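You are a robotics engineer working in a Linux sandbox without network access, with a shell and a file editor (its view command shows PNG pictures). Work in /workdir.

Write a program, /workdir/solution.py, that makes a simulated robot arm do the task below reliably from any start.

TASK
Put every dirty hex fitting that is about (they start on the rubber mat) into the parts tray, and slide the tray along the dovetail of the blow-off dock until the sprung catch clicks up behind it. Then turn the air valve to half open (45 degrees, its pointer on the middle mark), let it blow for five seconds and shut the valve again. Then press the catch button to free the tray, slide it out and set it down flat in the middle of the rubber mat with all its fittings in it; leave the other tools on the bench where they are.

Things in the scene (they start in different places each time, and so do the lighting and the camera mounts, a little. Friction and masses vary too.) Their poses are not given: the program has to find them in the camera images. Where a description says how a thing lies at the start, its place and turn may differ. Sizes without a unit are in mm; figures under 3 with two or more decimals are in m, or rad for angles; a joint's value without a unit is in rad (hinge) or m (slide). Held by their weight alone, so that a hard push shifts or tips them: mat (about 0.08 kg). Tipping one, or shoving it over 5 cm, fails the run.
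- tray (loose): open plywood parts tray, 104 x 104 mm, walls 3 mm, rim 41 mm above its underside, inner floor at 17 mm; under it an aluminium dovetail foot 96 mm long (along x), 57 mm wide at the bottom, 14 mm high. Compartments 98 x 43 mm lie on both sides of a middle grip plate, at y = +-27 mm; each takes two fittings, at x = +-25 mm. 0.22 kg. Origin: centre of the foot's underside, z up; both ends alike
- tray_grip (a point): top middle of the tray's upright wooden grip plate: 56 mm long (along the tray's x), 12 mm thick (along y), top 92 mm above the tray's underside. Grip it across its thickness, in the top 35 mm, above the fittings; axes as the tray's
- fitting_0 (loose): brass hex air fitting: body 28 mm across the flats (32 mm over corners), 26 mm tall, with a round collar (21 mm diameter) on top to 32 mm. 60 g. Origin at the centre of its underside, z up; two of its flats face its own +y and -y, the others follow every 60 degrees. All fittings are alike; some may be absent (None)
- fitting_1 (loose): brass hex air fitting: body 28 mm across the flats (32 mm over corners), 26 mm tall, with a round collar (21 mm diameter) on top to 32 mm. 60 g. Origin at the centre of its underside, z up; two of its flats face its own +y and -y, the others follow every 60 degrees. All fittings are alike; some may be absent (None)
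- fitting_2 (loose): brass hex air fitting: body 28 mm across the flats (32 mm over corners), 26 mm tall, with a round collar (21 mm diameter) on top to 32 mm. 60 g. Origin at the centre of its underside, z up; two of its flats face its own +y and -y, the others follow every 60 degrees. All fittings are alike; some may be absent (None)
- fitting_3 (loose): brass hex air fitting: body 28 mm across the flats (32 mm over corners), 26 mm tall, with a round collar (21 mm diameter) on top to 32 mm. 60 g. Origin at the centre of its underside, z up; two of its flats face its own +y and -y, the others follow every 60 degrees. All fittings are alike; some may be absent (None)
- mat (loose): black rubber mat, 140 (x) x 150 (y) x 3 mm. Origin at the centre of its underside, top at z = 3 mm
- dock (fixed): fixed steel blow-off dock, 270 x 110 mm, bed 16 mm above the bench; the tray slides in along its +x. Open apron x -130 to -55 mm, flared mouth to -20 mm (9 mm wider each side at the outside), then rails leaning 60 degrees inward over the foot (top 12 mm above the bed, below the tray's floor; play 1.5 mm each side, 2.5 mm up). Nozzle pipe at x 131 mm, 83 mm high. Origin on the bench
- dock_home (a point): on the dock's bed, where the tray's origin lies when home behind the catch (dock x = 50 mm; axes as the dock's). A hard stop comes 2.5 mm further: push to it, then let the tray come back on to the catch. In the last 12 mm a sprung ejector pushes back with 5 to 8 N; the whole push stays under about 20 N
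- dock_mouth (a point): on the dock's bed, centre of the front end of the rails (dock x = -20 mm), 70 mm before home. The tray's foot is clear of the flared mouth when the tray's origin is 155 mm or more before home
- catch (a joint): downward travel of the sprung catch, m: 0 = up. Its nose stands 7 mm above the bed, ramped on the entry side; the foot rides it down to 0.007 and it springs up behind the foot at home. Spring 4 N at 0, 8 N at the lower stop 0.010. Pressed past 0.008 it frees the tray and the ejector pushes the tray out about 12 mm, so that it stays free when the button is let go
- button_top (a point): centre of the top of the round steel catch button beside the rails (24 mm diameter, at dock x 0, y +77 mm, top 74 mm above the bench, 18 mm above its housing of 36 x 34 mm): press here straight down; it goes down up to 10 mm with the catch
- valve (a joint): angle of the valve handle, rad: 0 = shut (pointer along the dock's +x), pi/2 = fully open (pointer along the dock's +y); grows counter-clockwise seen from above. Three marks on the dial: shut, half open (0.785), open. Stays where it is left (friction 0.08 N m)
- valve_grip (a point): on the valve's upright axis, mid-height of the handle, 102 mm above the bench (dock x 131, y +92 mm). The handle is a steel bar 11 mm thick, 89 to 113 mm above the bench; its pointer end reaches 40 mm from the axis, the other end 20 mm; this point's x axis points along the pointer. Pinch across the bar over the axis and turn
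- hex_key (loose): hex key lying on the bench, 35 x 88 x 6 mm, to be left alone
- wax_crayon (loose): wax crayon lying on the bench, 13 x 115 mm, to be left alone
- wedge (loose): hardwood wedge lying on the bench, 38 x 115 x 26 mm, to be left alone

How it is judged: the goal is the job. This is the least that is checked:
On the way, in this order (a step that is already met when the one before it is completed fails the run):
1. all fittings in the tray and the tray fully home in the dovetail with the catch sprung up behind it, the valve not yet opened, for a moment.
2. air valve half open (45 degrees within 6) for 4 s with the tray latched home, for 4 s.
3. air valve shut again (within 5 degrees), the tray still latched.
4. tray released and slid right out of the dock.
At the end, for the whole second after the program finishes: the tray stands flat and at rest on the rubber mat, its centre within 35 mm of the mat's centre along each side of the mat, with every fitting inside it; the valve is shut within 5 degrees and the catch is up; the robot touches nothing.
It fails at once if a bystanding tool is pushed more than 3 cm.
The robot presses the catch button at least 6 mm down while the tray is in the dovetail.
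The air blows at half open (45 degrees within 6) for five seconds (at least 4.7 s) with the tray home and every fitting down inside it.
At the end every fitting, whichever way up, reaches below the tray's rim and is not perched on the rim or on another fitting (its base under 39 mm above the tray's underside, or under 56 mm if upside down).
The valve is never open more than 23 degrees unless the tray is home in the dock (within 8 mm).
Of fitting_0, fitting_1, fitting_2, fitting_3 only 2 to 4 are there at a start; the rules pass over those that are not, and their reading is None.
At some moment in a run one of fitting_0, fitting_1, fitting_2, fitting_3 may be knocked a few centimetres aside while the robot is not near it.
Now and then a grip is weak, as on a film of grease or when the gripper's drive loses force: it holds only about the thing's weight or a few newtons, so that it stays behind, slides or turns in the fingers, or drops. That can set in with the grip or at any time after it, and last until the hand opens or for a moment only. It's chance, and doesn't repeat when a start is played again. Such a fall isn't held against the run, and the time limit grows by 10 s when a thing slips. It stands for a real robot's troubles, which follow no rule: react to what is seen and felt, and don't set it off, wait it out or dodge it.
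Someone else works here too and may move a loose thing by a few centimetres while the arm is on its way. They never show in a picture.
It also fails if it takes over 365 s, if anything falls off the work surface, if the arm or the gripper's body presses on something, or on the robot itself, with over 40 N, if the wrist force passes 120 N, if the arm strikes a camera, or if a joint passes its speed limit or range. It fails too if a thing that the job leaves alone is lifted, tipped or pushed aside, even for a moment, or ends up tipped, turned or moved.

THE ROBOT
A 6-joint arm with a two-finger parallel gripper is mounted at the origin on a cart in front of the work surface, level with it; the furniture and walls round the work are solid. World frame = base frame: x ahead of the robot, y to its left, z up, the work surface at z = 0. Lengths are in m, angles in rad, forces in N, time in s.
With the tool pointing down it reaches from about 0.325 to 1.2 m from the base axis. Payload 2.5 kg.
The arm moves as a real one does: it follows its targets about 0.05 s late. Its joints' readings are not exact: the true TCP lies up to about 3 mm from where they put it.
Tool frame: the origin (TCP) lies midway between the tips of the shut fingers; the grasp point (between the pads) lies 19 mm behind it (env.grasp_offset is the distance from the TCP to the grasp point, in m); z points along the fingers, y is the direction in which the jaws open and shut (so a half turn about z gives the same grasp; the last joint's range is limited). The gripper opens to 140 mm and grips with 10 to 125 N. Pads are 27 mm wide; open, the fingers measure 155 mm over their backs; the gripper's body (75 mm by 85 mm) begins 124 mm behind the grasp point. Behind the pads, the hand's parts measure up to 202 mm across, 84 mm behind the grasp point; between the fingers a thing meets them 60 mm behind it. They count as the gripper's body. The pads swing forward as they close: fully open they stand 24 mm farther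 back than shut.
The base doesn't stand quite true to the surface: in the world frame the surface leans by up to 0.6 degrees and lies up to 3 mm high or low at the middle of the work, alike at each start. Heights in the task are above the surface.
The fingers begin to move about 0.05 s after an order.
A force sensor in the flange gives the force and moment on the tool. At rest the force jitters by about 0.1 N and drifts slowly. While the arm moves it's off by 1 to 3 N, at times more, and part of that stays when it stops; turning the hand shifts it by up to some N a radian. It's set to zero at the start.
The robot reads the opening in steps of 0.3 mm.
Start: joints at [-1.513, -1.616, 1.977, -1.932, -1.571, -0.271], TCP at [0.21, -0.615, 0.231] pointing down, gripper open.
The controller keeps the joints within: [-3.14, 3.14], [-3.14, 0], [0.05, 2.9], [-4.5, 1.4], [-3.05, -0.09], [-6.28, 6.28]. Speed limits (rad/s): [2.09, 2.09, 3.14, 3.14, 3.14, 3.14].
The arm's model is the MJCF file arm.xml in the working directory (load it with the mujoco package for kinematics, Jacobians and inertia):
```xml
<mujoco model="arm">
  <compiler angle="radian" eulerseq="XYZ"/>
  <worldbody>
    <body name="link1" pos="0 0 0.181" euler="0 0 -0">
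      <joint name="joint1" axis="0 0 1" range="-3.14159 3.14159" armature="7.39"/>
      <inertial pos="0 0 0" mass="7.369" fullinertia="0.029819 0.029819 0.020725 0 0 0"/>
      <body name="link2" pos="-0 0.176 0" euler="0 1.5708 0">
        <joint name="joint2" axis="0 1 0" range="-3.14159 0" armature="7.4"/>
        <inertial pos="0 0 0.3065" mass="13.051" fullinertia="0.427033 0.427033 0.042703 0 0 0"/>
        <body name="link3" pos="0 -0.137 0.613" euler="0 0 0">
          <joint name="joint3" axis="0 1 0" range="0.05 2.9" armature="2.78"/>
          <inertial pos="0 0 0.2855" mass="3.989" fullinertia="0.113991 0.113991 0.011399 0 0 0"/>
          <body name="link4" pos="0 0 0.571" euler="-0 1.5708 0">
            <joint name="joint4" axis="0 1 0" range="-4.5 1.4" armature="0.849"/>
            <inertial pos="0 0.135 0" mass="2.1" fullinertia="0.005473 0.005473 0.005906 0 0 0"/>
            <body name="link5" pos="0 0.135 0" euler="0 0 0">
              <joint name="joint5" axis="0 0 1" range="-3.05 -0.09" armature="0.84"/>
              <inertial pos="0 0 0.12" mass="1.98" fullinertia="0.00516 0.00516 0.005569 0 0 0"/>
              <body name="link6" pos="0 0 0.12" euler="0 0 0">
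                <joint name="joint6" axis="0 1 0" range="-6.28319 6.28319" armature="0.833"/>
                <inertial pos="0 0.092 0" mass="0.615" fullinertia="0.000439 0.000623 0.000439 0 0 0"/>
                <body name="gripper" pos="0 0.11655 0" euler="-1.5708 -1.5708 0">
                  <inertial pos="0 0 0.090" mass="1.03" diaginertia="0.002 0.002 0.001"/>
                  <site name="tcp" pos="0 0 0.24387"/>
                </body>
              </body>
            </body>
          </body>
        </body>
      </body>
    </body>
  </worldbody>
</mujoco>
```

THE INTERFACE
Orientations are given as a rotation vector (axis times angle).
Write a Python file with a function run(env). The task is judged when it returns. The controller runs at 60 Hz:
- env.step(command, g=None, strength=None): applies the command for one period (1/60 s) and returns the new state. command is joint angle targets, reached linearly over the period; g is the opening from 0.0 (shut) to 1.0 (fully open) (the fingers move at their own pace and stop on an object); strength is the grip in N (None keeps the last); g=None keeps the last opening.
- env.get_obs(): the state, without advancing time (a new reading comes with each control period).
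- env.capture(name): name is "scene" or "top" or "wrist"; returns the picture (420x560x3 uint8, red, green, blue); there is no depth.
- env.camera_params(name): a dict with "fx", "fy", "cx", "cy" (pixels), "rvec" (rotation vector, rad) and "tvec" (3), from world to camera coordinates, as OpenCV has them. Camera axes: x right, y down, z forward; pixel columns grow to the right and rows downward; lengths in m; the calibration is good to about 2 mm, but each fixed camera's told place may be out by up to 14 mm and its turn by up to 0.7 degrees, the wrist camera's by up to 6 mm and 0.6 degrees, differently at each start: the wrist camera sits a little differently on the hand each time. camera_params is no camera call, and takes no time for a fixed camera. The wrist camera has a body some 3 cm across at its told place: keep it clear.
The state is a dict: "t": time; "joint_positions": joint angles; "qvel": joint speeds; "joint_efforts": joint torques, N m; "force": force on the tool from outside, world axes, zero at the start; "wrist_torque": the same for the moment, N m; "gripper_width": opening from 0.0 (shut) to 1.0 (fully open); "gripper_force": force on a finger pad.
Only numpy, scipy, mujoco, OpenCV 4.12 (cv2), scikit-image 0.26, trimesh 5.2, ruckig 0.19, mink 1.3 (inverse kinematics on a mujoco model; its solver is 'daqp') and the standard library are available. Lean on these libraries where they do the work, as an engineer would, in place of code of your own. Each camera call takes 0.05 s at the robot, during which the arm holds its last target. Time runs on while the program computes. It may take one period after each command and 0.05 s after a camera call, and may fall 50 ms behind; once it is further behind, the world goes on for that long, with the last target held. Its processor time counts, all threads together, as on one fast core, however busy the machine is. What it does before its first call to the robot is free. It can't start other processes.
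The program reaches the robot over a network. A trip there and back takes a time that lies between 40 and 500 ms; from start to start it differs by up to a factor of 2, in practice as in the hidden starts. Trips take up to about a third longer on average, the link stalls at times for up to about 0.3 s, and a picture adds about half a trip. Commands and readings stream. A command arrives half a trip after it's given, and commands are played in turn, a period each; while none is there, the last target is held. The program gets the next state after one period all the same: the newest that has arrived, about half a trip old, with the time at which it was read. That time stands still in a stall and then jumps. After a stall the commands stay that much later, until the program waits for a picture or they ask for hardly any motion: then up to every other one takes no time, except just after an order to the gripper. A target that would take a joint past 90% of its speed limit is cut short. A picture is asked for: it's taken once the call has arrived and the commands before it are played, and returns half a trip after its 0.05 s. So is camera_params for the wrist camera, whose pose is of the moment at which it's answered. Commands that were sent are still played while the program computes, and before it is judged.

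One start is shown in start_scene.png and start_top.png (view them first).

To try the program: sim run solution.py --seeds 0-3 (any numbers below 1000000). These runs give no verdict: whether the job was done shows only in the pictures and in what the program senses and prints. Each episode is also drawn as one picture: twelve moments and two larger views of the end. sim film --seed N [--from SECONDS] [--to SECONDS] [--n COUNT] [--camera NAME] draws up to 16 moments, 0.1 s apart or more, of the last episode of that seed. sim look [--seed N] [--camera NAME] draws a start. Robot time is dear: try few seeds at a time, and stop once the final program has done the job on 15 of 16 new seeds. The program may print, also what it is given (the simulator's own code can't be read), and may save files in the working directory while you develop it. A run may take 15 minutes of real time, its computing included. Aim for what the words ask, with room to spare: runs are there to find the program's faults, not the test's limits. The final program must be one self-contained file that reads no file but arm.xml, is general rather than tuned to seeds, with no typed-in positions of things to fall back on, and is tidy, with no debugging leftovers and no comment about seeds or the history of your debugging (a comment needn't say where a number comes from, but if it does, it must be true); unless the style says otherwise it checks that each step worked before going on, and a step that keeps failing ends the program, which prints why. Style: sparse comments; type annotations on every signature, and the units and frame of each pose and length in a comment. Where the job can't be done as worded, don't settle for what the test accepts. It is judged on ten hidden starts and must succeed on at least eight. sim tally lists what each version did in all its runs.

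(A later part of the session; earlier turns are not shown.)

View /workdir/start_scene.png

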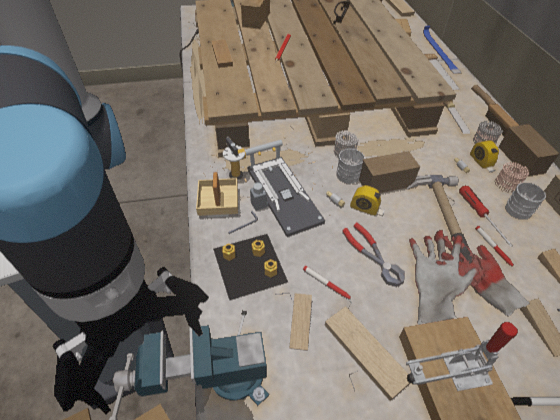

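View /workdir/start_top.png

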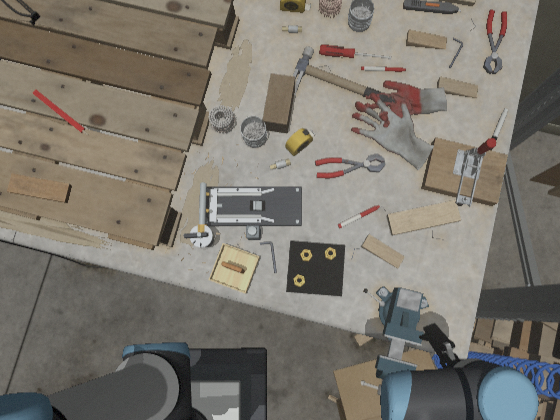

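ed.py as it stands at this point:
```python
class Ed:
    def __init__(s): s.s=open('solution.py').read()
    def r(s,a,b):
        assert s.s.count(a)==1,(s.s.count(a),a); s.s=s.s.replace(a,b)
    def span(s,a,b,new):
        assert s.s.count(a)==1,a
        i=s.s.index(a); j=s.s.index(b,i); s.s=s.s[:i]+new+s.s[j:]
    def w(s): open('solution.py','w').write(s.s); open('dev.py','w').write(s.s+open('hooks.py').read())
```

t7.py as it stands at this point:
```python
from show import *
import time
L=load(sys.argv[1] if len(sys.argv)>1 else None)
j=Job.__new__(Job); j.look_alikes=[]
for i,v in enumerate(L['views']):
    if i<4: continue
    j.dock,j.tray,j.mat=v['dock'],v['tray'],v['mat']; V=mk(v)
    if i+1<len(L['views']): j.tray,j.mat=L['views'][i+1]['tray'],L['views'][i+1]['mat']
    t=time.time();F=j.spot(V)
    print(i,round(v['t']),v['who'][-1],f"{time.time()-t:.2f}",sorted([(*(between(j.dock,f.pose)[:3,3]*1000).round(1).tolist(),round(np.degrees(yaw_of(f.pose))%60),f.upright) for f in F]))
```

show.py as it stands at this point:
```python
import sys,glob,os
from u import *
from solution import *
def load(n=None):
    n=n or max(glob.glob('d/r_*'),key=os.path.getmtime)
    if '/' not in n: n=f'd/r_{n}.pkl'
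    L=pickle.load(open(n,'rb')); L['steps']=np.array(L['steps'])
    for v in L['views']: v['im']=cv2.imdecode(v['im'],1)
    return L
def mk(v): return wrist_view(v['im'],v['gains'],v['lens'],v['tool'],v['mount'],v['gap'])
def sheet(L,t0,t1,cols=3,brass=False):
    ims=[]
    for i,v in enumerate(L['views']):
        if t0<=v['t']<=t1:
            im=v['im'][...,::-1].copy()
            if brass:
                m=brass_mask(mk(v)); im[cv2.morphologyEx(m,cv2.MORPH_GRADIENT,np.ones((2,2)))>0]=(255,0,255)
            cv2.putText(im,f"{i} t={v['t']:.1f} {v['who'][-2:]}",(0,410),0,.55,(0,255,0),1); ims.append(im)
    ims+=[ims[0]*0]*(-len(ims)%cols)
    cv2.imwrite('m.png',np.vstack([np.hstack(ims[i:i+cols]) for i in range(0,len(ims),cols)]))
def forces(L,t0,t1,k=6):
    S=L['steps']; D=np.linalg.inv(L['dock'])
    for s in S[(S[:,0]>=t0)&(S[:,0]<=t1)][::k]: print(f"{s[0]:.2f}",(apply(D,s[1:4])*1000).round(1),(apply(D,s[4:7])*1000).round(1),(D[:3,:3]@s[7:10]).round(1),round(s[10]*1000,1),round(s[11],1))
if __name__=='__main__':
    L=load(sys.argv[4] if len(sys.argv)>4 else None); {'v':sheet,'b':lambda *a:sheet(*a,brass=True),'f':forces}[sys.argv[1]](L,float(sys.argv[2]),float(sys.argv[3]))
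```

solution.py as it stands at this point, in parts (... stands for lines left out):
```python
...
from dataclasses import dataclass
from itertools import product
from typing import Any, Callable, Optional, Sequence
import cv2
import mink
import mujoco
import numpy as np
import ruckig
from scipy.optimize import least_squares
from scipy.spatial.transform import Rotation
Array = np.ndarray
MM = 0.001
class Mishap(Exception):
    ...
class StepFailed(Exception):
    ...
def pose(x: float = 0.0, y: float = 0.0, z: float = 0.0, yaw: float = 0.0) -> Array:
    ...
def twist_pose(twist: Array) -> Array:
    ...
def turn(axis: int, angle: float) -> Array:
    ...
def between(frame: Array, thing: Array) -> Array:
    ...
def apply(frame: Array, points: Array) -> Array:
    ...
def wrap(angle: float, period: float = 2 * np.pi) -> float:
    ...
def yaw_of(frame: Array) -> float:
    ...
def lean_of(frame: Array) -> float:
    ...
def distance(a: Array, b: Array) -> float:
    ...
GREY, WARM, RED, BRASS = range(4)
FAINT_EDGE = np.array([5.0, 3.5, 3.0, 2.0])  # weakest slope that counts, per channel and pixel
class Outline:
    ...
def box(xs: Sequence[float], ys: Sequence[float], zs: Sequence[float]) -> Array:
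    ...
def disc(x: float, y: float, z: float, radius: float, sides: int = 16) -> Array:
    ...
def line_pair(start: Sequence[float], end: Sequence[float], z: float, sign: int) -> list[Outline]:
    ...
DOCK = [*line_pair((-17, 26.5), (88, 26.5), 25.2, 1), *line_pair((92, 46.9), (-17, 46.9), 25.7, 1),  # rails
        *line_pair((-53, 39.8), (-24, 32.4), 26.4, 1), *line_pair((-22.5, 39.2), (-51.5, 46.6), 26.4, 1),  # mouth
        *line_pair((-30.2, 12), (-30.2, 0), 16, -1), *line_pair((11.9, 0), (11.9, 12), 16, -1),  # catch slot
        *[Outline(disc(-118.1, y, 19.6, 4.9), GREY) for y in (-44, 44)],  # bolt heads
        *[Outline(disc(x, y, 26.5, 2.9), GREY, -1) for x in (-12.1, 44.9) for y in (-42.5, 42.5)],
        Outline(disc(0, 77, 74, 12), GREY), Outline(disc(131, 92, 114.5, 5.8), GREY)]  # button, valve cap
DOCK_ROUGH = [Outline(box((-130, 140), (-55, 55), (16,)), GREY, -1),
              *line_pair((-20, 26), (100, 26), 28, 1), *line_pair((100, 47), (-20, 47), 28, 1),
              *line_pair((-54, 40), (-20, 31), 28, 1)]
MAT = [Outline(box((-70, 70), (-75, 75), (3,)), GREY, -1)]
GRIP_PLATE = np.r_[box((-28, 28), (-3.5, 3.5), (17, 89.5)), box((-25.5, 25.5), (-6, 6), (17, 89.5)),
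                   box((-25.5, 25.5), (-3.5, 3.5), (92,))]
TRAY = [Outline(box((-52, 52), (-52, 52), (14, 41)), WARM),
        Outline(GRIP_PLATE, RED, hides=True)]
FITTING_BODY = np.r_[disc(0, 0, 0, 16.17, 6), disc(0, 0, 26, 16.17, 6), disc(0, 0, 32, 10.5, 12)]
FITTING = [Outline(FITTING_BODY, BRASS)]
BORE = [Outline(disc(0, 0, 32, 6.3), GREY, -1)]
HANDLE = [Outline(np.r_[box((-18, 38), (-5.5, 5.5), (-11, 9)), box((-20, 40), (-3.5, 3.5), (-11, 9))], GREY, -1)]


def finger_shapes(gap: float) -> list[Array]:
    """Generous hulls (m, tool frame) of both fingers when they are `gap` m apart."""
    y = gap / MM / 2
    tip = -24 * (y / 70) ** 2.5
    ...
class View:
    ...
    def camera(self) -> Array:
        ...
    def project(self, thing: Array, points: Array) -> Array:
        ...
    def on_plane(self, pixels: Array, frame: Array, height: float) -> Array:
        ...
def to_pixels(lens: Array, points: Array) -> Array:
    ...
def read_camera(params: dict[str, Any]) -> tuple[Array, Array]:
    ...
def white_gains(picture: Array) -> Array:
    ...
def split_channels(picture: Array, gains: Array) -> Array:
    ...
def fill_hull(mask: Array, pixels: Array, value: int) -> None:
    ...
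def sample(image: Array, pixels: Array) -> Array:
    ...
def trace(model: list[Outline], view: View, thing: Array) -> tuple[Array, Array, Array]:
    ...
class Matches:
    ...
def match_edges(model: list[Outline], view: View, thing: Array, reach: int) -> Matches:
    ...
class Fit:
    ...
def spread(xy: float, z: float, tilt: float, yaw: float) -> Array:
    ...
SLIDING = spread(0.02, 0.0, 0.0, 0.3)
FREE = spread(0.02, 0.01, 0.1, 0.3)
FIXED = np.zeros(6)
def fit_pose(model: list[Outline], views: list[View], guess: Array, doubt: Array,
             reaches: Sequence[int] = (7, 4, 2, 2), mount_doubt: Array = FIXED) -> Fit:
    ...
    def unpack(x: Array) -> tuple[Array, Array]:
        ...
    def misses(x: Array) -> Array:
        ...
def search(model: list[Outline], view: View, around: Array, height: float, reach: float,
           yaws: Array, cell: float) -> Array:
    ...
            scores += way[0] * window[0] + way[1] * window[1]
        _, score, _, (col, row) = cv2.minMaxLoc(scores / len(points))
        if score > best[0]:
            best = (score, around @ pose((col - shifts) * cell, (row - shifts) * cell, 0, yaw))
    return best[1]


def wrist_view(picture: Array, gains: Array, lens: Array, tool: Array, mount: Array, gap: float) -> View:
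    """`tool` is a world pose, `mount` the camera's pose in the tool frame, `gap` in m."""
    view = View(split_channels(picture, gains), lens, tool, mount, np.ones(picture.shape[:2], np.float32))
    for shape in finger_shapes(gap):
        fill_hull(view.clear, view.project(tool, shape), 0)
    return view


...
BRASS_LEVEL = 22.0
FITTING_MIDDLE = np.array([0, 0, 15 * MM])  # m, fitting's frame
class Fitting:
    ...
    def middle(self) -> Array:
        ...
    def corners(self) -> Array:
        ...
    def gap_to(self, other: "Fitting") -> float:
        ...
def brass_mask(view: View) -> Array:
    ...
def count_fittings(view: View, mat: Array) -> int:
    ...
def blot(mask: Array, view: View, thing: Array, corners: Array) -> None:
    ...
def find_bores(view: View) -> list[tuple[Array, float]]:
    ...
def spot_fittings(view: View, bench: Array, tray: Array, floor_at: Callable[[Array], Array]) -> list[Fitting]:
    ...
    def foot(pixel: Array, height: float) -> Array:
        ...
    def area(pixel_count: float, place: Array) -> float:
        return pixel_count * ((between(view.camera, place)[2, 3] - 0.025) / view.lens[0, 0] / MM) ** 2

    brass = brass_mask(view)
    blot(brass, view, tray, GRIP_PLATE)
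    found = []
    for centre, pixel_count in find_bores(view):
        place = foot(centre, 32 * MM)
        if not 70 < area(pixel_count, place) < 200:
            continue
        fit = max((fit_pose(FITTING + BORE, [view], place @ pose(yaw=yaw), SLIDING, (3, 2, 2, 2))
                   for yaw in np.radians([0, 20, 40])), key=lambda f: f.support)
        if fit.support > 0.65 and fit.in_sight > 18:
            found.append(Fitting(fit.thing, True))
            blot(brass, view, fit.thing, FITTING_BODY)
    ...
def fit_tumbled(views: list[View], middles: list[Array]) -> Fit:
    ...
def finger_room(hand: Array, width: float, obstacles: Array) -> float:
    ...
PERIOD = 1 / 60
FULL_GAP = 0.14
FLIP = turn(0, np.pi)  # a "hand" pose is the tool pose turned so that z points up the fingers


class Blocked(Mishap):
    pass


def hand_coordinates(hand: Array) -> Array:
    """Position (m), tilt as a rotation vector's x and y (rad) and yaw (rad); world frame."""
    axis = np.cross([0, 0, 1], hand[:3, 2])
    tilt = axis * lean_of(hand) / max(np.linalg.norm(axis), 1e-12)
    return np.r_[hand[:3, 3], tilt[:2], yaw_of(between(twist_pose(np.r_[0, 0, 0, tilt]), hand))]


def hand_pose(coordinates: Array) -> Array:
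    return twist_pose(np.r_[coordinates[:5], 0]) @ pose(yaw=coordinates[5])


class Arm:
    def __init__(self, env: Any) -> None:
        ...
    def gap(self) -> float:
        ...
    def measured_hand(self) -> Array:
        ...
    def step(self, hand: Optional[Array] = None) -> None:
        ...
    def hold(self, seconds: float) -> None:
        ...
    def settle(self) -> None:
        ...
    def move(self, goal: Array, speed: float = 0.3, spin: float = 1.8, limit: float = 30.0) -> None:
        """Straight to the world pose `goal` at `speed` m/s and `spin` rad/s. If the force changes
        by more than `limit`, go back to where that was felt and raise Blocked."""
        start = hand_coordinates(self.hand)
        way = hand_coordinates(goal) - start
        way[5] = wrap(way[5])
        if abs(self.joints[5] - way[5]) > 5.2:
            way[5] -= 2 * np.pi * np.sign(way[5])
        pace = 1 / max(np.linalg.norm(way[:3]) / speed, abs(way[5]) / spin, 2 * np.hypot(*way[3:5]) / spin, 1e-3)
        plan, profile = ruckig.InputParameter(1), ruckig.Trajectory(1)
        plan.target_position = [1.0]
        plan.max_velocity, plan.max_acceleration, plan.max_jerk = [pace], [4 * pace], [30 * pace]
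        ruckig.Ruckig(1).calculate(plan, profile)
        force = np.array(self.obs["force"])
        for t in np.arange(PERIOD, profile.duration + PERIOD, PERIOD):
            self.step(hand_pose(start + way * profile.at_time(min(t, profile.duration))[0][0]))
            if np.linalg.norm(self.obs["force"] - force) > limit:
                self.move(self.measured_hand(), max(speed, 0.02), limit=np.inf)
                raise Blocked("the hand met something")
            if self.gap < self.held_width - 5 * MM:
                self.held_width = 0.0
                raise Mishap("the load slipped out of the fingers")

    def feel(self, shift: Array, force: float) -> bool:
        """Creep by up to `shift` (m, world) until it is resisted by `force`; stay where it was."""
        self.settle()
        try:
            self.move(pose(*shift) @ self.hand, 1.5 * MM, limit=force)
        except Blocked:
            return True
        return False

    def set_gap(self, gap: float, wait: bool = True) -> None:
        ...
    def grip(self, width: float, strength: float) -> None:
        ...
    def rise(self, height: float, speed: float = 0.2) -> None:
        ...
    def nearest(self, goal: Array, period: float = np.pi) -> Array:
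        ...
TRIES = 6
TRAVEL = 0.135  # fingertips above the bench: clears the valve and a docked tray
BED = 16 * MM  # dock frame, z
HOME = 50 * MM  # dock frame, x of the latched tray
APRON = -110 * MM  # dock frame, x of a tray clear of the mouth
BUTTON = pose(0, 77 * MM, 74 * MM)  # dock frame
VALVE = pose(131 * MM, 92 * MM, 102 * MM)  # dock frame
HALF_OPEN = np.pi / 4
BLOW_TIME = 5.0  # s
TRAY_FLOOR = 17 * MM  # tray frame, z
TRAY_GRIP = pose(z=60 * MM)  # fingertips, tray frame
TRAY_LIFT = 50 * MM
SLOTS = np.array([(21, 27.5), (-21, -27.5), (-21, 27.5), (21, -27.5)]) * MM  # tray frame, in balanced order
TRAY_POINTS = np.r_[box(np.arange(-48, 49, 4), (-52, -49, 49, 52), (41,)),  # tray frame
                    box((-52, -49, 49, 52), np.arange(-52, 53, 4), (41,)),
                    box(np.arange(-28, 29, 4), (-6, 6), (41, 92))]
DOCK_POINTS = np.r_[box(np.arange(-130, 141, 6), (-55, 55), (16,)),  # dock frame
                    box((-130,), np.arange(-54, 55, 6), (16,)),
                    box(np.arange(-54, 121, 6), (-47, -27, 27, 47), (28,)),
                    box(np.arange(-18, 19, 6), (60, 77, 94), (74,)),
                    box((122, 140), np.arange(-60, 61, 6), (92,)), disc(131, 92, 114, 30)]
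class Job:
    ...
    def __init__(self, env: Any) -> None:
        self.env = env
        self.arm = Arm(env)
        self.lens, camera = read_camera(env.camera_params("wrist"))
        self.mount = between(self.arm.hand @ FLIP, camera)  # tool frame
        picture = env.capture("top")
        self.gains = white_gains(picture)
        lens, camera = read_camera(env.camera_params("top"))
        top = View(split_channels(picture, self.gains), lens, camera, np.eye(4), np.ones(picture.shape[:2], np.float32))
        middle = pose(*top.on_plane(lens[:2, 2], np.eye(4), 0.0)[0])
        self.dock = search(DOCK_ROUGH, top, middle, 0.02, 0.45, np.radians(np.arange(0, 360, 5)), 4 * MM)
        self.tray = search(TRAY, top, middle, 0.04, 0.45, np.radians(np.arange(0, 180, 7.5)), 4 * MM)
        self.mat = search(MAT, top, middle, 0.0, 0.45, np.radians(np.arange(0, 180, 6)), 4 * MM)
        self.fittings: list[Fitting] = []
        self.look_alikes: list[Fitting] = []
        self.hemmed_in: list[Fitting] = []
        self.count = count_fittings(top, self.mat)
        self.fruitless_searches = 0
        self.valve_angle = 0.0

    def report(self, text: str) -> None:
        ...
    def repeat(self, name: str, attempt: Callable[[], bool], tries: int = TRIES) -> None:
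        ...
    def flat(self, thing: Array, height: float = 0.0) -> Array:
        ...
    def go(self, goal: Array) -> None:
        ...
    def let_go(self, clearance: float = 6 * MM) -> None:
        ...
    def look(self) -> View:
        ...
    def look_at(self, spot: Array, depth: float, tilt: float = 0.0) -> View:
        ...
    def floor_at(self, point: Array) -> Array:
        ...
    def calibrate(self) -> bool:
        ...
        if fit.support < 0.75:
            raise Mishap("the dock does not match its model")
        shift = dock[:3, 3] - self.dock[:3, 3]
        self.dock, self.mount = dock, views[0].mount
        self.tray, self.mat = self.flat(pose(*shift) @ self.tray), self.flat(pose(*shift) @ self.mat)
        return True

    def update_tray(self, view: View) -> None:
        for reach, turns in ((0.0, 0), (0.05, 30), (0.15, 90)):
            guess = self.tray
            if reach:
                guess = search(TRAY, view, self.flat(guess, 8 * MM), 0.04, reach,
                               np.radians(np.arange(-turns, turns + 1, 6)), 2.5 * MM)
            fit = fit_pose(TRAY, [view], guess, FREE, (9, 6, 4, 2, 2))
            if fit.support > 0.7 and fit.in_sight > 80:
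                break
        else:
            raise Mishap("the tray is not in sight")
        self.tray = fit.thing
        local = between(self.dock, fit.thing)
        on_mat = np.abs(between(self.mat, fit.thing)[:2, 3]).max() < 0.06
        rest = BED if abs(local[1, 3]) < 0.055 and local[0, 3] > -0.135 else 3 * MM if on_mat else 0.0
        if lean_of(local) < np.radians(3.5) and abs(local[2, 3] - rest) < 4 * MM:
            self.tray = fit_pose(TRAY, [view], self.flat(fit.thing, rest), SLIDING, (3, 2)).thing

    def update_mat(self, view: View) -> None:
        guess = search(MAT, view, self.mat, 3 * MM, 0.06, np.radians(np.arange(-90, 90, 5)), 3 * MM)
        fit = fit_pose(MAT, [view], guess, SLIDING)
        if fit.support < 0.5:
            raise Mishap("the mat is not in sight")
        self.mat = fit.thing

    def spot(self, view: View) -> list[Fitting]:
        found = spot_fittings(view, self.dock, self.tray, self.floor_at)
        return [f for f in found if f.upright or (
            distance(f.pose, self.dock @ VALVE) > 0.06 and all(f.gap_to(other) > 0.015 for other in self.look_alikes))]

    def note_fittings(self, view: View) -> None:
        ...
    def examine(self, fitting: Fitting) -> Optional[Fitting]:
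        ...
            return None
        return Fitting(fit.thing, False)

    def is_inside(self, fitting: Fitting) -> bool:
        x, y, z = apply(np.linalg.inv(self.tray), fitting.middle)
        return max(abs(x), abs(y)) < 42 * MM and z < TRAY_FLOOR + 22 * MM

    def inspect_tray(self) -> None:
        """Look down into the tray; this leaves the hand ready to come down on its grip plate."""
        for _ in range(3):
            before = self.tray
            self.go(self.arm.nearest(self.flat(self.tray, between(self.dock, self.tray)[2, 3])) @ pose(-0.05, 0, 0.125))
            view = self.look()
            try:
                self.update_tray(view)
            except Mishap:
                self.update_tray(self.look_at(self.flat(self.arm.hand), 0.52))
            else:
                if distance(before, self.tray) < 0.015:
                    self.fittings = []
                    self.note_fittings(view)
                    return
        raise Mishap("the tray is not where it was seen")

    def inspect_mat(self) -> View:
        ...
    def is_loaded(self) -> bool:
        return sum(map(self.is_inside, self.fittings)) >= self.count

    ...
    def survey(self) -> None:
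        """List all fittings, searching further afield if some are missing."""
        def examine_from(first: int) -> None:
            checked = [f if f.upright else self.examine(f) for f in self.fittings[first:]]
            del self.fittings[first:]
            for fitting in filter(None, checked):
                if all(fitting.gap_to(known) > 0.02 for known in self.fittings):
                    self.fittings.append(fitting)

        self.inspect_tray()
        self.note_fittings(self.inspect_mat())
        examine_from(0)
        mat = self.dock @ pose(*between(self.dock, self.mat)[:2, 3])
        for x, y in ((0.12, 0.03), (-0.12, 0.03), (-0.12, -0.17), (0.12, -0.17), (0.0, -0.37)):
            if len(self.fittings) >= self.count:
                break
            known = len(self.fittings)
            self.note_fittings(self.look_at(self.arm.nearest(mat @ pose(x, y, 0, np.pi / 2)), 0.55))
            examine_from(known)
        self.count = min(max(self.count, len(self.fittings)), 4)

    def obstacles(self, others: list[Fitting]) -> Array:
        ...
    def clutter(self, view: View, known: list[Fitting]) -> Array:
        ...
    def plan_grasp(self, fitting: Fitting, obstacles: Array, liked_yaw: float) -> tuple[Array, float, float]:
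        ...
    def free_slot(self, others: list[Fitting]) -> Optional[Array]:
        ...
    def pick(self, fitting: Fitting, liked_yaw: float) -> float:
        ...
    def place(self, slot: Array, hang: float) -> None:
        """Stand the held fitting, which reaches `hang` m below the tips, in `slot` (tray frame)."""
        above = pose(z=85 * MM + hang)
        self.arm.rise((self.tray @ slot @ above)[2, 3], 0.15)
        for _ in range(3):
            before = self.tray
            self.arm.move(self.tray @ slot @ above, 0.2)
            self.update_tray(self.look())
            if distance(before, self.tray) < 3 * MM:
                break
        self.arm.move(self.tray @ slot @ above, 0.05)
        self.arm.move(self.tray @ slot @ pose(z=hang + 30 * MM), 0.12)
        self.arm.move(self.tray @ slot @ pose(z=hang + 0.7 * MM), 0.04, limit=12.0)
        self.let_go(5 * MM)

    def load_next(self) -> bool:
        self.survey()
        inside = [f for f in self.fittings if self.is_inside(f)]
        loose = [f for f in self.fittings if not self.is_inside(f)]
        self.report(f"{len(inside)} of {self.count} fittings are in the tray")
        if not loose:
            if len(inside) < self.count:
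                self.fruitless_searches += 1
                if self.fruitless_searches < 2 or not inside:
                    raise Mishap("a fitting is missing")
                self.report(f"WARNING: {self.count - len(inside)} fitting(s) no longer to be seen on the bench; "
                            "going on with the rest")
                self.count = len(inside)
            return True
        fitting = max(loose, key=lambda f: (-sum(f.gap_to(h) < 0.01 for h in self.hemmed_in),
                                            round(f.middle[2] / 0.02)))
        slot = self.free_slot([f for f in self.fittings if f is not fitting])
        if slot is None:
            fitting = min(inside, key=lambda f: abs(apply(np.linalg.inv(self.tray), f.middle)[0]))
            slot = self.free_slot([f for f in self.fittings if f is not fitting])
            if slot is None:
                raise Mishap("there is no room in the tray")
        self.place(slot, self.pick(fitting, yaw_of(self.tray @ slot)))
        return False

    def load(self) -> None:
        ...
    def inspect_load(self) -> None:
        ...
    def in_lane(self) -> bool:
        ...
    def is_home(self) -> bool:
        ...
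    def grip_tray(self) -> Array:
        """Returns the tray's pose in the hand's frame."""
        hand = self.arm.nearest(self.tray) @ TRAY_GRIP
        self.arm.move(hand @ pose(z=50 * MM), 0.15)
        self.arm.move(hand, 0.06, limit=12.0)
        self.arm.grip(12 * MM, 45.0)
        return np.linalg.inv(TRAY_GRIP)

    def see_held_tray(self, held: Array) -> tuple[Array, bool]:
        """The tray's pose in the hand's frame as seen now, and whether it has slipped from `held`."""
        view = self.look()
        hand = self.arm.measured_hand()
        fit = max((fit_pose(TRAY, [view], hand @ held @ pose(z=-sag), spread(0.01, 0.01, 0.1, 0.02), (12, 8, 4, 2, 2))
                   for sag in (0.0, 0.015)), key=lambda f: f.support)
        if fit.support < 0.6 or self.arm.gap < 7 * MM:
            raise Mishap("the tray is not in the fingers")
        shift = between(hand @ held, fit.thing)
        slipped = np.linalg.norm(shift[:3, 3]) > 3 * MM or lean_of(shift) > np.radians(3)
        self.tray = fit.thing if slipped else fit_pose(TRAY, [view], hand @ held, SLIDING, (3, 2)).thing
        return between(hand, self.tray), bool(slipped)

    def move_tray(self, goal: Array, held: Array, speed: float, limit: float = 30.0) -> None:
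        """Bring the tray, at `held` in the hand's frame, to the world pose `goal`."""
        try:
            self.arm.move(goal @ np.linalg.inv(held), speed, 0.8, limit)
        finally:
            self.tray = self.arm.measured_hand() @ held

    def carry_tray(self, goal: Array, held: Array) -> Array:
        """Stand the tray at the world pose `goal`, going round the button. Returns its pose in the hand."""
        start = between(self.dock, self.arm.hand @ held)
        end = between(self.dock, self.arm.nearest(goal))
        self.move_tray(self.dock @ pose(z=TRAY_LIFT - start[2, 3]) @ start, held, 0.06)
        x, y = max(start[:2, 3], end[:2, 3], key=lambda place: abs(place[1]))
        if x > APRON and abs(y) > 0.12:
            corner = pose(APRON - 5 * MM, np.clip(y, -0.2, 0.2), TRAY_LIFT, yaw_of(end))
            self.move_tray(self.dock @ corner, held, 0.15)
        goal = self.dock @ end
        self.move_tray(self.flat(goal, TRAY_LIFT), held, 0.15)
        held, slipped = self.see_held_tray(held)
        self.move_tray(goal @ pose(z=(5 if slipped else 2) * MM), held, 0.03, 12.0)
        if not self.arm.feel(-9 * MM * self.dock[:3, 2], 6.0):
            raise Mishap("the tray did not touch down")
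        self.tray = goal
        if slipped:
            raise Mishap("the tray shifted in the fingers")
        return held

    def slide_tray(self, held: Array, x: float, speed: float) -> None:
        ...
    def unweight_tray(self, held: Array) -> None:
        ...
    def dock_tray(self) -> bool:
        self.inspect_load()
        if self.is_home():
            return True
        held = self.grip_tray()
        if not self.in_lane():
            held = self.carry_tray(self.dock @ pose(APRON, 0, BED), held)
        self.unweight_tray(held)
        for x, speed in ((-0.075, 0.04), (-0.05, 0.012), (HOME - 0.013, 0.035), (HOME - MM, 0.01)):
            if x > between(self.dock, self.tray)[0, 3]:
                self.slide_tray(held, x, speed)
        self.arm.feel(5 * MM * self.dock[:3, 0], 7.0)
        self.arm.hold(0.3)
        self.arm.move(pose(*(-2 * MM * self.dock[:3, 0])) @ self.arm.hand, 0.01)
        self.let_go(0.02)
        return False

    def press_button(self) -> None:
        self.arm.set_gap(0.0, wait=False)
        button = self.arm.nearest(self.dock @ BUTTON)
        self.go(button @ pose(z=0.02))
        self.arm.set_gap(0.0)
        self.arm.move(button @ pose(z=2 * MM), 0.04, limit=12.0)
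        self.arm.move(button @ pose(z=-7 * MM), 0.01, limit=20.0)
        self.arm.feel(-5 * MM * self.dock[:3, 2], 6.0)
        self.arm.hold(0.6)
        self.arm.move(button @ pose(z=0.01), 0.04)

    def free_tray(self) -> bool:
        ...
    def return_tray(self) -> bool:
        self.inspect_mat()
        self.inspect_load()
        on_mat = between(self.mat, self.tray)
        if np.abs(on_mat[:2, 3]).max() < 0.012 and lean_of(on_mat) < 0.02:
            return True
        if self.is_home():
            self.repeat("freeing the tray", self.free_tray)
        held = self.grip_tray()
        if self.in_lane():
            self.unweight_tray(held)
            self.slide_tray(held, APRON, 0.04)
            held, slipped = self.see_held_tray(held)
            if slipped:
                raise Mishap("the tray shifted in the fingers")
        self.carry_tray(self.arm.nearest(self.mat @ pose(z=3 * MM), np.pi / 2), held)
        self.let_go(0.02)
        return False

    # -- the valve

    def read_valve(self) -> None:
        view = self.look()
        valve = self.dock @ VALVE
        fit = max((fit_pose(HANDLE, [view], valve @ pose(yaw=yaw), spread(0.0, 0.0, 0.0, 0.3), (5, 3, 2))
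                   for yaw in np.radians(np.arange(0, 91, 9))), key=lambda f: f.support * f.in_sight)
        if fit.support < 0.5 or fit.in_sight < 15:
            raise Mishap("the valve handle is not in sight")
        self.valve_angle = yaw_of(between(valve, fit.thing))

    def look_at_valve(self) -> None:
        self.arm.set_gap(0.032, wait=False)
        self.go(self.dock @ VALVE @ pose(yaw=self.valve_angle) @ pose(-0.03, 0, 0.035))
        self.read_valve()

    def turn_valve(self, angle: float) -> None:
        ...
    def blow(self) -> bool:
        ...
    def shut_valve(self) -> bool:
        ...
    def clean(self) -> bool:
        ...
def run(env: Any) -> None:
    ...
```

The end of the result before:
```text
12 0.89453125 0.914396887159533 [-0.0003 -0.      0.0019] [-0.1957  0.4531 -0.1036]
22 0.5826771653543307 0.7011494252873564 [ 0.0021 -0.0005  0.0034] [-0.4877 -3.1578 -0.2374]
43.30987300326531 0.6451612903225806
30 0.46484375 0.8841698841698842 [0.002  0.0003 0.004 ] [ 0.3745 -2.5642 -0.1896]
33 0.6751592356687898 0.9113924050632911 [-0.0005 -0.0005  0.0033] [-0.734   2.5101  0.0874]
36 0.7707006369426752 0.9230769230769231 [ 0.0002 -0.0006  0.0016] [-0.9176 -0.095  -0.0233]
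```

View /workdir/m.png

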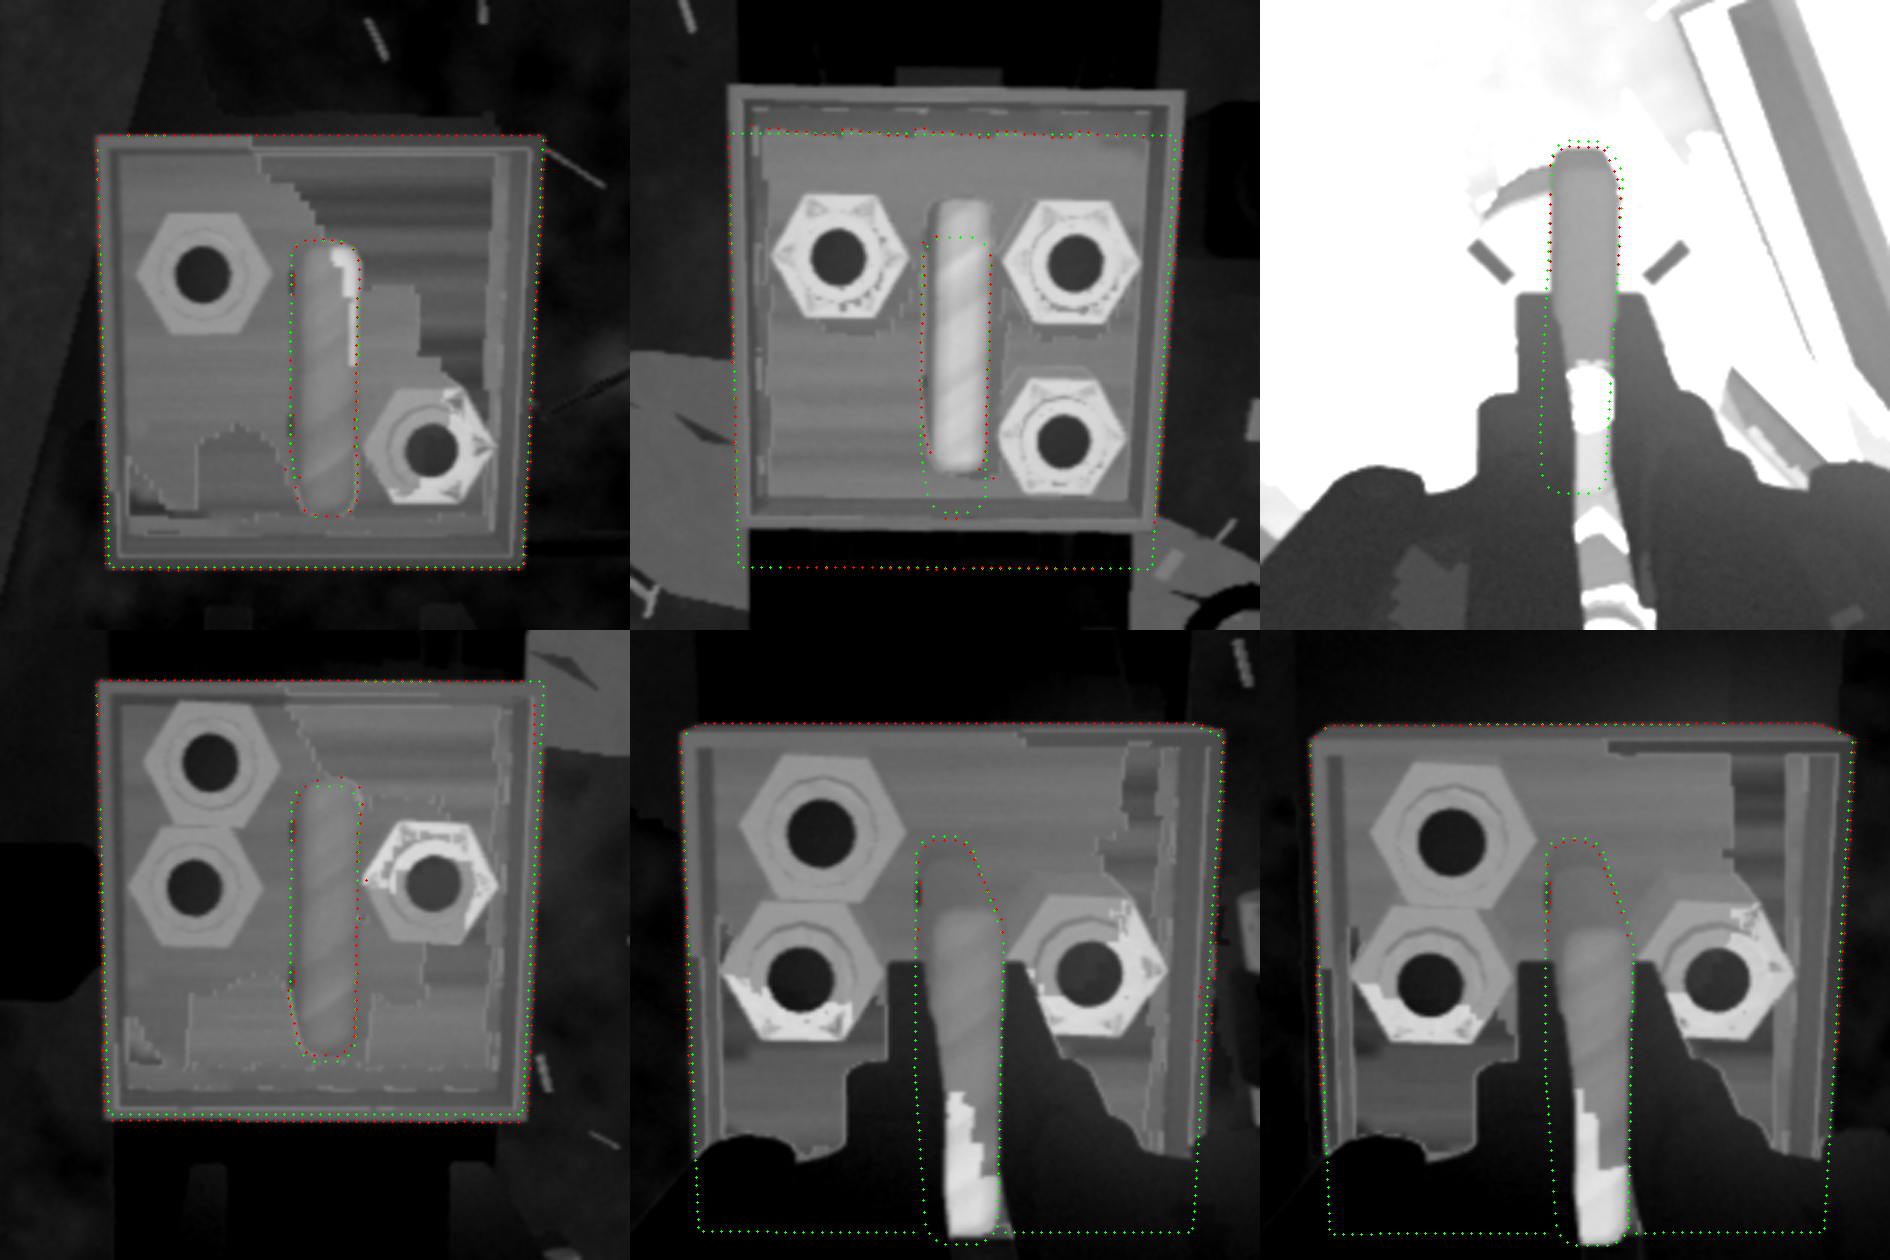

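```bash
cd /workdir; python - <<'E'
from ed import Ed
e=Ed()
e.span("    def update_tray(","    def update_mat",'''    def update_tray(self, view: View) -> None:
        fits = [fit_pose(TRAY, [view], self.tray, FREE, (4, 3, 2, 2))]
        for reach, turns in ((0.05, 30), (0.15, 90)):
            guess = search(TRAY, view, self.flat(self.tray, 8 * MM), 0.04, reach,
                           np.radians(np.arange(-turns, turns + 1, 6)), 2.5 * MM)
            fits += [fit_pose(TRAY, [view], guess, FREE, reaches) for reaches in ((5, 4, 3, 2, 2), (12, 9, 6, 4, 2, 2))]
            fit = max(fits, key=lambda f: f.support * (f.in_sight > 80))
            if fit.support > 0.65 and fit.in_sight > 80:
                break
        else:
            raise Mishap("the tray is not in sight")
        x, y, _ = between(self.dock, fit.thing)[:3, 3]
        on_mat = np.abs(between(self.mat, fit.thing)[:2, 3]).max() < 0.06
        rest = BED if abs(y) < 0.055 and x > -0.135 else 3 * MM if on_mat else 0.0
        self.tray, self.tray_is_flat = prefer_level(view, fit, self.flat(fit.thing, rest))

    def find_tray(self, view: View) -> bool:
        """Update the tray's pose, from higher up if need be; true if `view` showed it."""
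        try:
            self.update_tray(view)
            return True
        except Mishap:
            self.update_tray(self.look_at(self.arm.nearest(self.flat(self.tray)), 0.52))
            return False

''')
e.r('''def wrist_view(''','''def prefer_level(view: View, free: Fit, level: Array) -> tuple[Array, bool]:
    """The tray's world pose with the height and tilt of `level` (then also true), unless the free
    fit is clearly both different and better."""
    fit = fit_pose(TRAY, [view], level, SLIDING, (3, 2, 2))
    difference = between(fit.thing, free.thing)
    alike = abs(difference[2, 3]) < 2.5 * MM and lean_of(difference) < np.radians(1.8)
    return (fit.thing, True) if alike or fit.support > free.support - 0.1 else (free.thing, False)


def wrist_view(''')
e.r("        self.fittings: list[Fitting] = []\n","        self.tray_is_flat = True\n        self.fittings: list[Fitting] = []\n        self.tumbled_inside = 0\n")
e.span("            try:\n                self.update_tray(view)\n            except Mishap:\n                self.update_tray(self.look_at(self.flat(self.arm.hand)","        raise Mishap(\"the tray is not where",'''            if self.find_tray(view) and distance(before, self.tray) < 0.015:
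                self.fittings = []
                self.note_fittings(view)
                return
''')
e.r('''            self.update_tray(self.look())
            if distance(before, self.tray) < 3 * MM:''','''            if self.find_tray(self.look()) and distance(before, self.tray) < 3 * MM:''')
e.r('''        return sum(map(self.is_inside, self.fittings)) >= self.count''','''        """Whether the last look showed all fittings inside, none of them newly tumbled."""
        inside = [f.upright for f in self.fittings if self.is_inside(f)]
        return inside.count(True) + min(inside.count(False), self.tumbled_inside) >= self.count''')
e.r("            if len(self.fittings) >= self.count:\n                break","            if len(self.fittings) >= self.count or not all(map(self.is_inside, self.fittings)):\n                break")
e.r("                self.count = len(inside)\n            return True","                self.count, self.fruitless_searches = len(inside), 0\n            self.tumbled_inside = sum(not f.upright for f in inside)\n            return True")
e.r("max(abs(x), abs(y)) < 42 * MM","max(abs(x), abs(y)) < 39 * MM")
e.r('''        if fit.support > 0.65 and fit.in_sight > 18:
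            found.append(Fitting(fit.thing, True))
            blot(''','''        if fit.support > 0.5 and fit.in_sight > 18:
            raised = fit_pose(FITTING + BORE, [view], fit.thing, spread(0.02, 0.03, 0.0, 0.3), (2, 2)).thing
            perched = between(fit.thing, raised)[2, 3] > 14 * MM
            found.append(Fitting(raised if perched else fit.thing, not perched))
            blot(''')
e.r("TRAY_GRIP = pose(z=60 * MM)","TRAY_GRIP = pose(z=59 * MM)")
e.r("TRAY_LIFT = 50 * MM","TRAY_LIFT = 56 * MM")
e.span("    def see_held_tray(","    def move_tray",'''    def see_held_tray(self, held: Array) -> tuple[Array, bool]:
        """The tray's pose in the hand's frame as seen now, and whether it has slipped from `held`."""
        view = self.look()
        hand = self.arm.measured_hand()
        fit = max((fit_pose(TRAY, [view], hand @ held @ pose(z=-sag), spread(0.01, 0.01, 0.1, 0.02), reaches)
                   for sag, reaches in ((0.0, (4, 3, 2, 2)), (0.0, (14, 9, 5, 2, 2)), (0.015, (14, 9, 5, 2, 2)))),
                  key=lambda f: f.support)
        if fit.support < 0.6:
            return held, True
        self.tray = prefer_level(view, fit, hand @ held)[0]
        shift = between(hand @ held, self.tray)
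        slipped = np.linalg.norm(shift[:3, 3]) > 4.5 * MM or lean_of(shift) > np.radians(3.5)
        return between(hand, self.tray), bool(slipped)

''')
e.span("        held, slipped = self.see_held_tray(held)\n        self.move_tray(goal @ pose","    def press_button",'''        seen, slipped = self.see_held_tray(held)
        if slipped:
            self.arm.strength = 15.0  # lets the tray slide back in the fingers as it lands
            self.move_tray(goal, pose(*seen[:2, 3]) @ held, 0.025, 50.0)
            raise Mishap("the tray shifted in the fingers")
        self.move_tray(goal @ pose(z=2.5 * MM), seen, 0.035, 12.0)
        self.arm.feel(-7 * MM * self.dock[:3, 2], 6.0)
        self.tray = self.arm.hand @ seen
        self.tray_is_flat = abs(between(goal, self.tray)[2, 3]) < 1.5 * MM and lean_of(seen) < 0.01
        return seen

    def slide_tray(self, held: Array, x: float, speed: float) -> None:
        """Along the dock's middle to `x` m (dock frame), keeping the tray's height and tilt."""
        goal = pose_coordinates(between(self.dock, self.arm.hand @ held))
        goal[[0, 1, 5]] = x, 0.0, np.pi * round(goal[5] / np.pi)
        self.move_tray(self.dock @ coordinates_pose(goal), held, speed, 30.0)

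    def ready_slide(self, held: Array) -> None:
        """Grip hard, so that the tray cannot pitch, float it in the rails' play and centre it."""
        self.arm.strength = 110.0
        if self.tray_is_flat:
            self.arm.move(pose(z=0.8 * MM) @ self.arm.hand, 0.01)
        self.slide_tray(held, between(self.dock, self.arm.hand @ held)[0, 3], 0.01)

    def dock_tray(self) -> bool:
        self.inspect_load()
        if self.is_home():
            return True
        in_lane = self.in_lane()
        held = self.grip_tray()
        if not in_lane:
            held = self.carry_tray(self.dock @ pose(APRON, 0, BED), held)
        self.ready_slide(held)
        if not self.tray_is_flat and between(self.dock, self.tray)[0, 3] < HOME - 0.02:
            self.slide_tray(held, APRON, 0.04)
            raise Mishap("the tray is not level for the rails")
        for x, speed in ((-0.072, 0.04), (-0.055, 0.012), (HOME - 0.013, 0.035), (HOME, 0.01)):
            if x > between(self.dock, self.tray)[0, 3]:
                self.slide_tray(held, x, speed)
        self.arm.feel(10 * MM * self.dock[:3, 0], 9.0, 2.5 * MM)
        self.arm.hold(0.3)
        self.arm.move(pose(*(-2 * MM * self.dock[:3, 0])) @ self.arm.hand, 0.01)
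        self.let_go(0.02)
        return False

''')
e.r("            self.unweight_tray(held)\n","            self.ready_slide(held)\n")
e.r('''            held, slipped = self.see_held_tray(held)
            if slipped:
                raise Mishap("the tray shifted in the fingers")
''','''            if self.see_held_tray(held)[1]:
                raise Mishap("the tray shifted in the fingers")
            self.arm.strength = 45.0
''')
e.r("def feel(self, shift: Array, force: float) -> bool:","def feel(self, shift: Array, force: float, speed: float = 1.5 * MM) -> bool:")
e.r("@ self.hand, 1.5 * MM, limit=force)","@ self.hand, speed, limit=force)")
e.s=e.s.replace("hand_coordinates","pose_coordinates").replace("hand_pose(","coordinates_pose(")
e.r("spread(0.0, 0.0, 0.0, 0.3), (5, 3, 2))","spread(MM, 0.0, 0.0, 0.3), (5, 3, 2))")
e.r("np.r_[box((-18, 38), (-5.5, 5.5), (-11, 9)), box((-20, 40), (-3.5, 3.5), (-11, 9))]","np.r_[box((-17, 37), (-5.5, 5.5), (-10, 8)), box((-20, 40), (-2.5, 2.5), (-10, 8))]")
e.w()
E
python t7.py 224976581 | cut -c1-170; cat > t9.py <<'E'
from show import *
import time
L=load(sys.argv[1] if len(sys.argv)>1 else None)
j=Job.__new__(Job); j.look_alikes=[]
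for i,v in enumerate(L['views']):
    j.dock,j.tray,j.mat=v['dock'],v['tray'],v['mat']; V=mk(v)
    if v['who'][-1] in('inspect_tray','place'):
        t=time.time();j.update_tray(V); b=between(j.dock,j.tray);print(i,v['who'][-1],(b[:3,3]*1000).round(1),round(np.degrees(yaw_of(b)),2),round(np.degrees(lean_of(b)),1),j.tray_is_flat,round(time.time()-t,2),
          [(round(between(f.pose,fit_pose(FITTING+BORE,[V],f.pose,spread(.02,.03,0,.3),(2,2)).thing)[2,3]*1000),round(float(fit_pose(FITTING+BORE,[V],f.pose,SLIDING,(2,)).support),2)) for f in j.spot(V)])
    if v['who'][-1]=='read_valve': j.look=lambda:V; j.read_valve(); print(i,np.degrees(j.valve_angle))
E
python t9.py 224976581
```

```text
4 13 inspect_tray 0.38 [(-166.8, 257.4, 3.0, 37, True), (-115.6, 209.8, 3.0, 53, True)]
5 15 look_at 0.39 [(-211.2, 186.5, 3.0, 49, True), (-164.8, 256.8, 17.5, 37, False), (-115.1, 210.8, 21.7, 54, False)]
6 19 pick 0.31 [(-166.1, 258.5, 3.0, 38, True), (-114.5, 210.8, 3.0, 53, True)]
7 24 place 0.15 [(-115.5, 210.2, 3.0, 53, True)]
8 31 inspect_tray 0.14 [(47.9, 240.5, 17.0, 2, True)]
9 33 look_at 0.34 [(-211.4, 185.9, 3.0, 49, True), (-114.3, 210.2, 3.0, 54, True), (48.0, 240.3, 17.0, 2, True)]
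10 36 pick 0.27 [(-211.5, 185.9, 3.0, 50, True), (-114.3, 210.0, 3.0, 53, True)]
11 41 place 0.26 [(-140.1, 223.5, 3.0, 45, True), (48.0, 239.8, 17.0, 2, True)]
12 47 inspect_tray 0.30 [(0.8, 187.0, 10.9, 32, False), (47.2, 239.7, 28.4, 3, False)]
13 49 look_at 0.15 [(-139.2, 224.2, 3.0, 44, True)]
14 51 look_at 0.26 [(-140.4, 223.9, 3.0, 44, True), (2.4, 188.6, 10.9, 32, False), (46.1, 239.5, 28.1, 3, False)]
15 53 look_at 0.49 [(-140.0, 224.3, 3.0, 44, True), (0.2, 185.9, 28.3, 3, False)]
16 57 pick 0.40 [(-140.0, 224.7, 3.0, 44, True), (6.7, 189.4, 10.8, 3, True), (52.4, 242.4, 11.5, 3, True)]
17 63 place 0.24 [(2.3, 188.9, 17.0, 3, True), (47.3, 240.8, 17.0, 3, True)]
18 69 inspect_tray 0.37 [(3.0, 188.9, 17.0, 3, True), (6.2, 243.6, 17.0, 3, True), (47.9, 240.5, 17.0, 3, True)]
19 71 look_at 0.23 [(6.2, 243.3, 17.0, 2, True), (48.2, 240.4, 17.0, 3, True)]
20 74 inspect_tray 0.45 [(2.7, 189.4, 29.0, 2, False), (5.7, 242.0, 28.4, 3, False), (46.1, 239.2, 27.8, 3, False)]
21 82 see_held_tray 0.01 [(-118.8, 37.5, 16.0, 36, False)]
22 102 inspect_tray 0.34 [(18.0, -26.3, 37.3, 6, True), (18.9, 27.8, 37.3, 6, True), (59.8, 26.6, 37.3, 5, True)]
23 115 inspect_tray 0.35 [(23.8, -26.0, 33.7, 4, True), (24.6, 29.7, 33.7, 4, True), (67.1, 27.3, 33.6, 5, True)]
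24 128 inspect_tray 0.37 [(37.3, -25.5, 33.0, 4, True), (37.9, 30.2, 33.0, 5, True), (80.0, 28.0, 33.0, 5, True)]
25 131 read_valve 0.12 [(79.3, 26.5, 33.0, 5, True)]
26 136 read_valve 0.05 []
27 144 read_valve 0.12 [(79.4, 26.5, 33.0, 5, True)]
28 146 inspect_tray 0.27 [(36.2, -27.3, 33.0, 36, False), (37.4, 29.3, 33.0, 4, True), (79.6, 27.2, 33.0, 5, True)]
29 157 inspect_tray 0.12 [(7.6, 29.7, 33.0, 37, False), (11.2, -27.6, 33.0, 37, False), (38.6, 25.9, 33.0, 4, True)]
30 158 inspect_tray 0.25 [(9.7, 29.2, 36.6, 6, True), (12.0, -27.2, 36.9, 37, False), (38.2, 25.7, 35.4, 4, True)]
31 160 look_at 0.01 []
32 163 inspect_tray 0.29 [(11.2, -29.4, 16.0, 36, False), (11.3, 29.1, 43.6, 6, False), (38.9, 25.4, 45.0, 4, False)]
33 170 see_held_tray 0.39 [(-104.6, 28.6, 36.1, 5, True), (-102.9, -26.7, 36.7, 4, True), (-76.5, 24.7, 34.9, 4, True)]
34 173 look_at 0.25 [(-104.6, 29.6, 36.1, 5, True), (-76.6, 25.5, 34.9, 7, True)]
35 175 inspect_tray 0.29 [(-104.3, -29.4, 16.0, 36, False), (-103.8, 28.6, 45.0, 5, False), (-76.5, 24.6, 44.4, 4, False)]
36 182 see_held_tray 0.47 []
37 193 look_at 0.29 [(-159.4, 192.4, 20.0, 29, False), (-152.1, 246.8, 35.7, 56, False), (-125.8, 238.9, 35.7, 56, False)]
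38 195 inspect_tray 0.28 [(-159.9, 191.7, 20.0, 29, False), (-153.1, 247.5, 20.0, 56, True), (-125.7, 239.2, 20.0, 56, True)]
4 inspect_tray [ 25.  213.8  -0. ] -3.85 0.0 True 0.29 [(7, 1.0), (9, 1.0)]
7 place [ 24.6 214.3   0. ] -3.99 0.0 True 0.28 [(9, 1.0)]
8 inspect_tray [ 25.4 214.4   0. ] -3.93 0.0 True 0.26 [(10, 0.95)]
11 place [ 25.5 214.2  -0. ] -4.18 0.0 True 0.26 [(8, 1.0), (12, 0.98)]
12 inspect_tray [ 25.1 213.7   0. ] -3.77 0.0 True 0.24 [(12, 1.0), (14, 0.44)]
17 place [ 25.1 214.5   0. ] -3.83 0.0 True 0.28 [(10, 0.73), (10, 1.0)]
18 inspect_tray [ 25.4 214.4   0. ] -3.78 0.0 True 0.27 [(12, 0.97), (12, 0.98), (11, 1.0)]
20 inspect_tray [ 25.5 214.4  -0. ] -3.84 0.0 True 0.27 [(11, 0.97), (11, 1.0), (12, 1.0)]
22 inspect_tray [30.7  0.2 19.4] 179.68 2.2 False 0.33 [(9, 0.97), (10, 1.0), (7, 1.0)]
23 inspect_tray [36.   0.4 19.4] 179.83 2.1 False 0.26 [(10, 0.95), (10, 1.0), (11, 1.0)]
24 inspect_tray [49.8  0.7 16. ] 179.89 0.0 True 0.32 [(10, 0.97), (11, 1.0), (11, 0.98)]
25 2.803594805382888
26 45.36859100658049
27 0.6602206269056562
28 inspect_tray [49.7  0.4 16. ] 179.99 0.0 True 0.31 [(11, 1.0), (12, 1.0), (19, 0.46)]
29 inspect_tray [ 4.3 -0.1 19.8] -179.43 3.3 False 0.2 [(10, 0.86), (8, 0.41), (11, 0.47)]
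30 inspect_tray [ 4.6 -0.2 20. ] -179.33 2.6 False 0.3 [(9, 0.88), (9, 0.88), (13, 0.42)]
32 inspect_tray [ 4.7 -0.2 19.9] -179.31 2.3 False 0.24 [(10, 0.9), (9, 0.92), (21, 0.48)]
35 inspect_tray [-109.6   -0.    16. ] 0.44 0.0 True 0.25 [(12, 0.9), (12, 0.9), (17, 0.42)]
38 inspect_tray [-162.1  219.3    3. ] -7.33 0.0 True 0.25 [(11, 0.88), (12, 0.9), (11, 0.52)]
```

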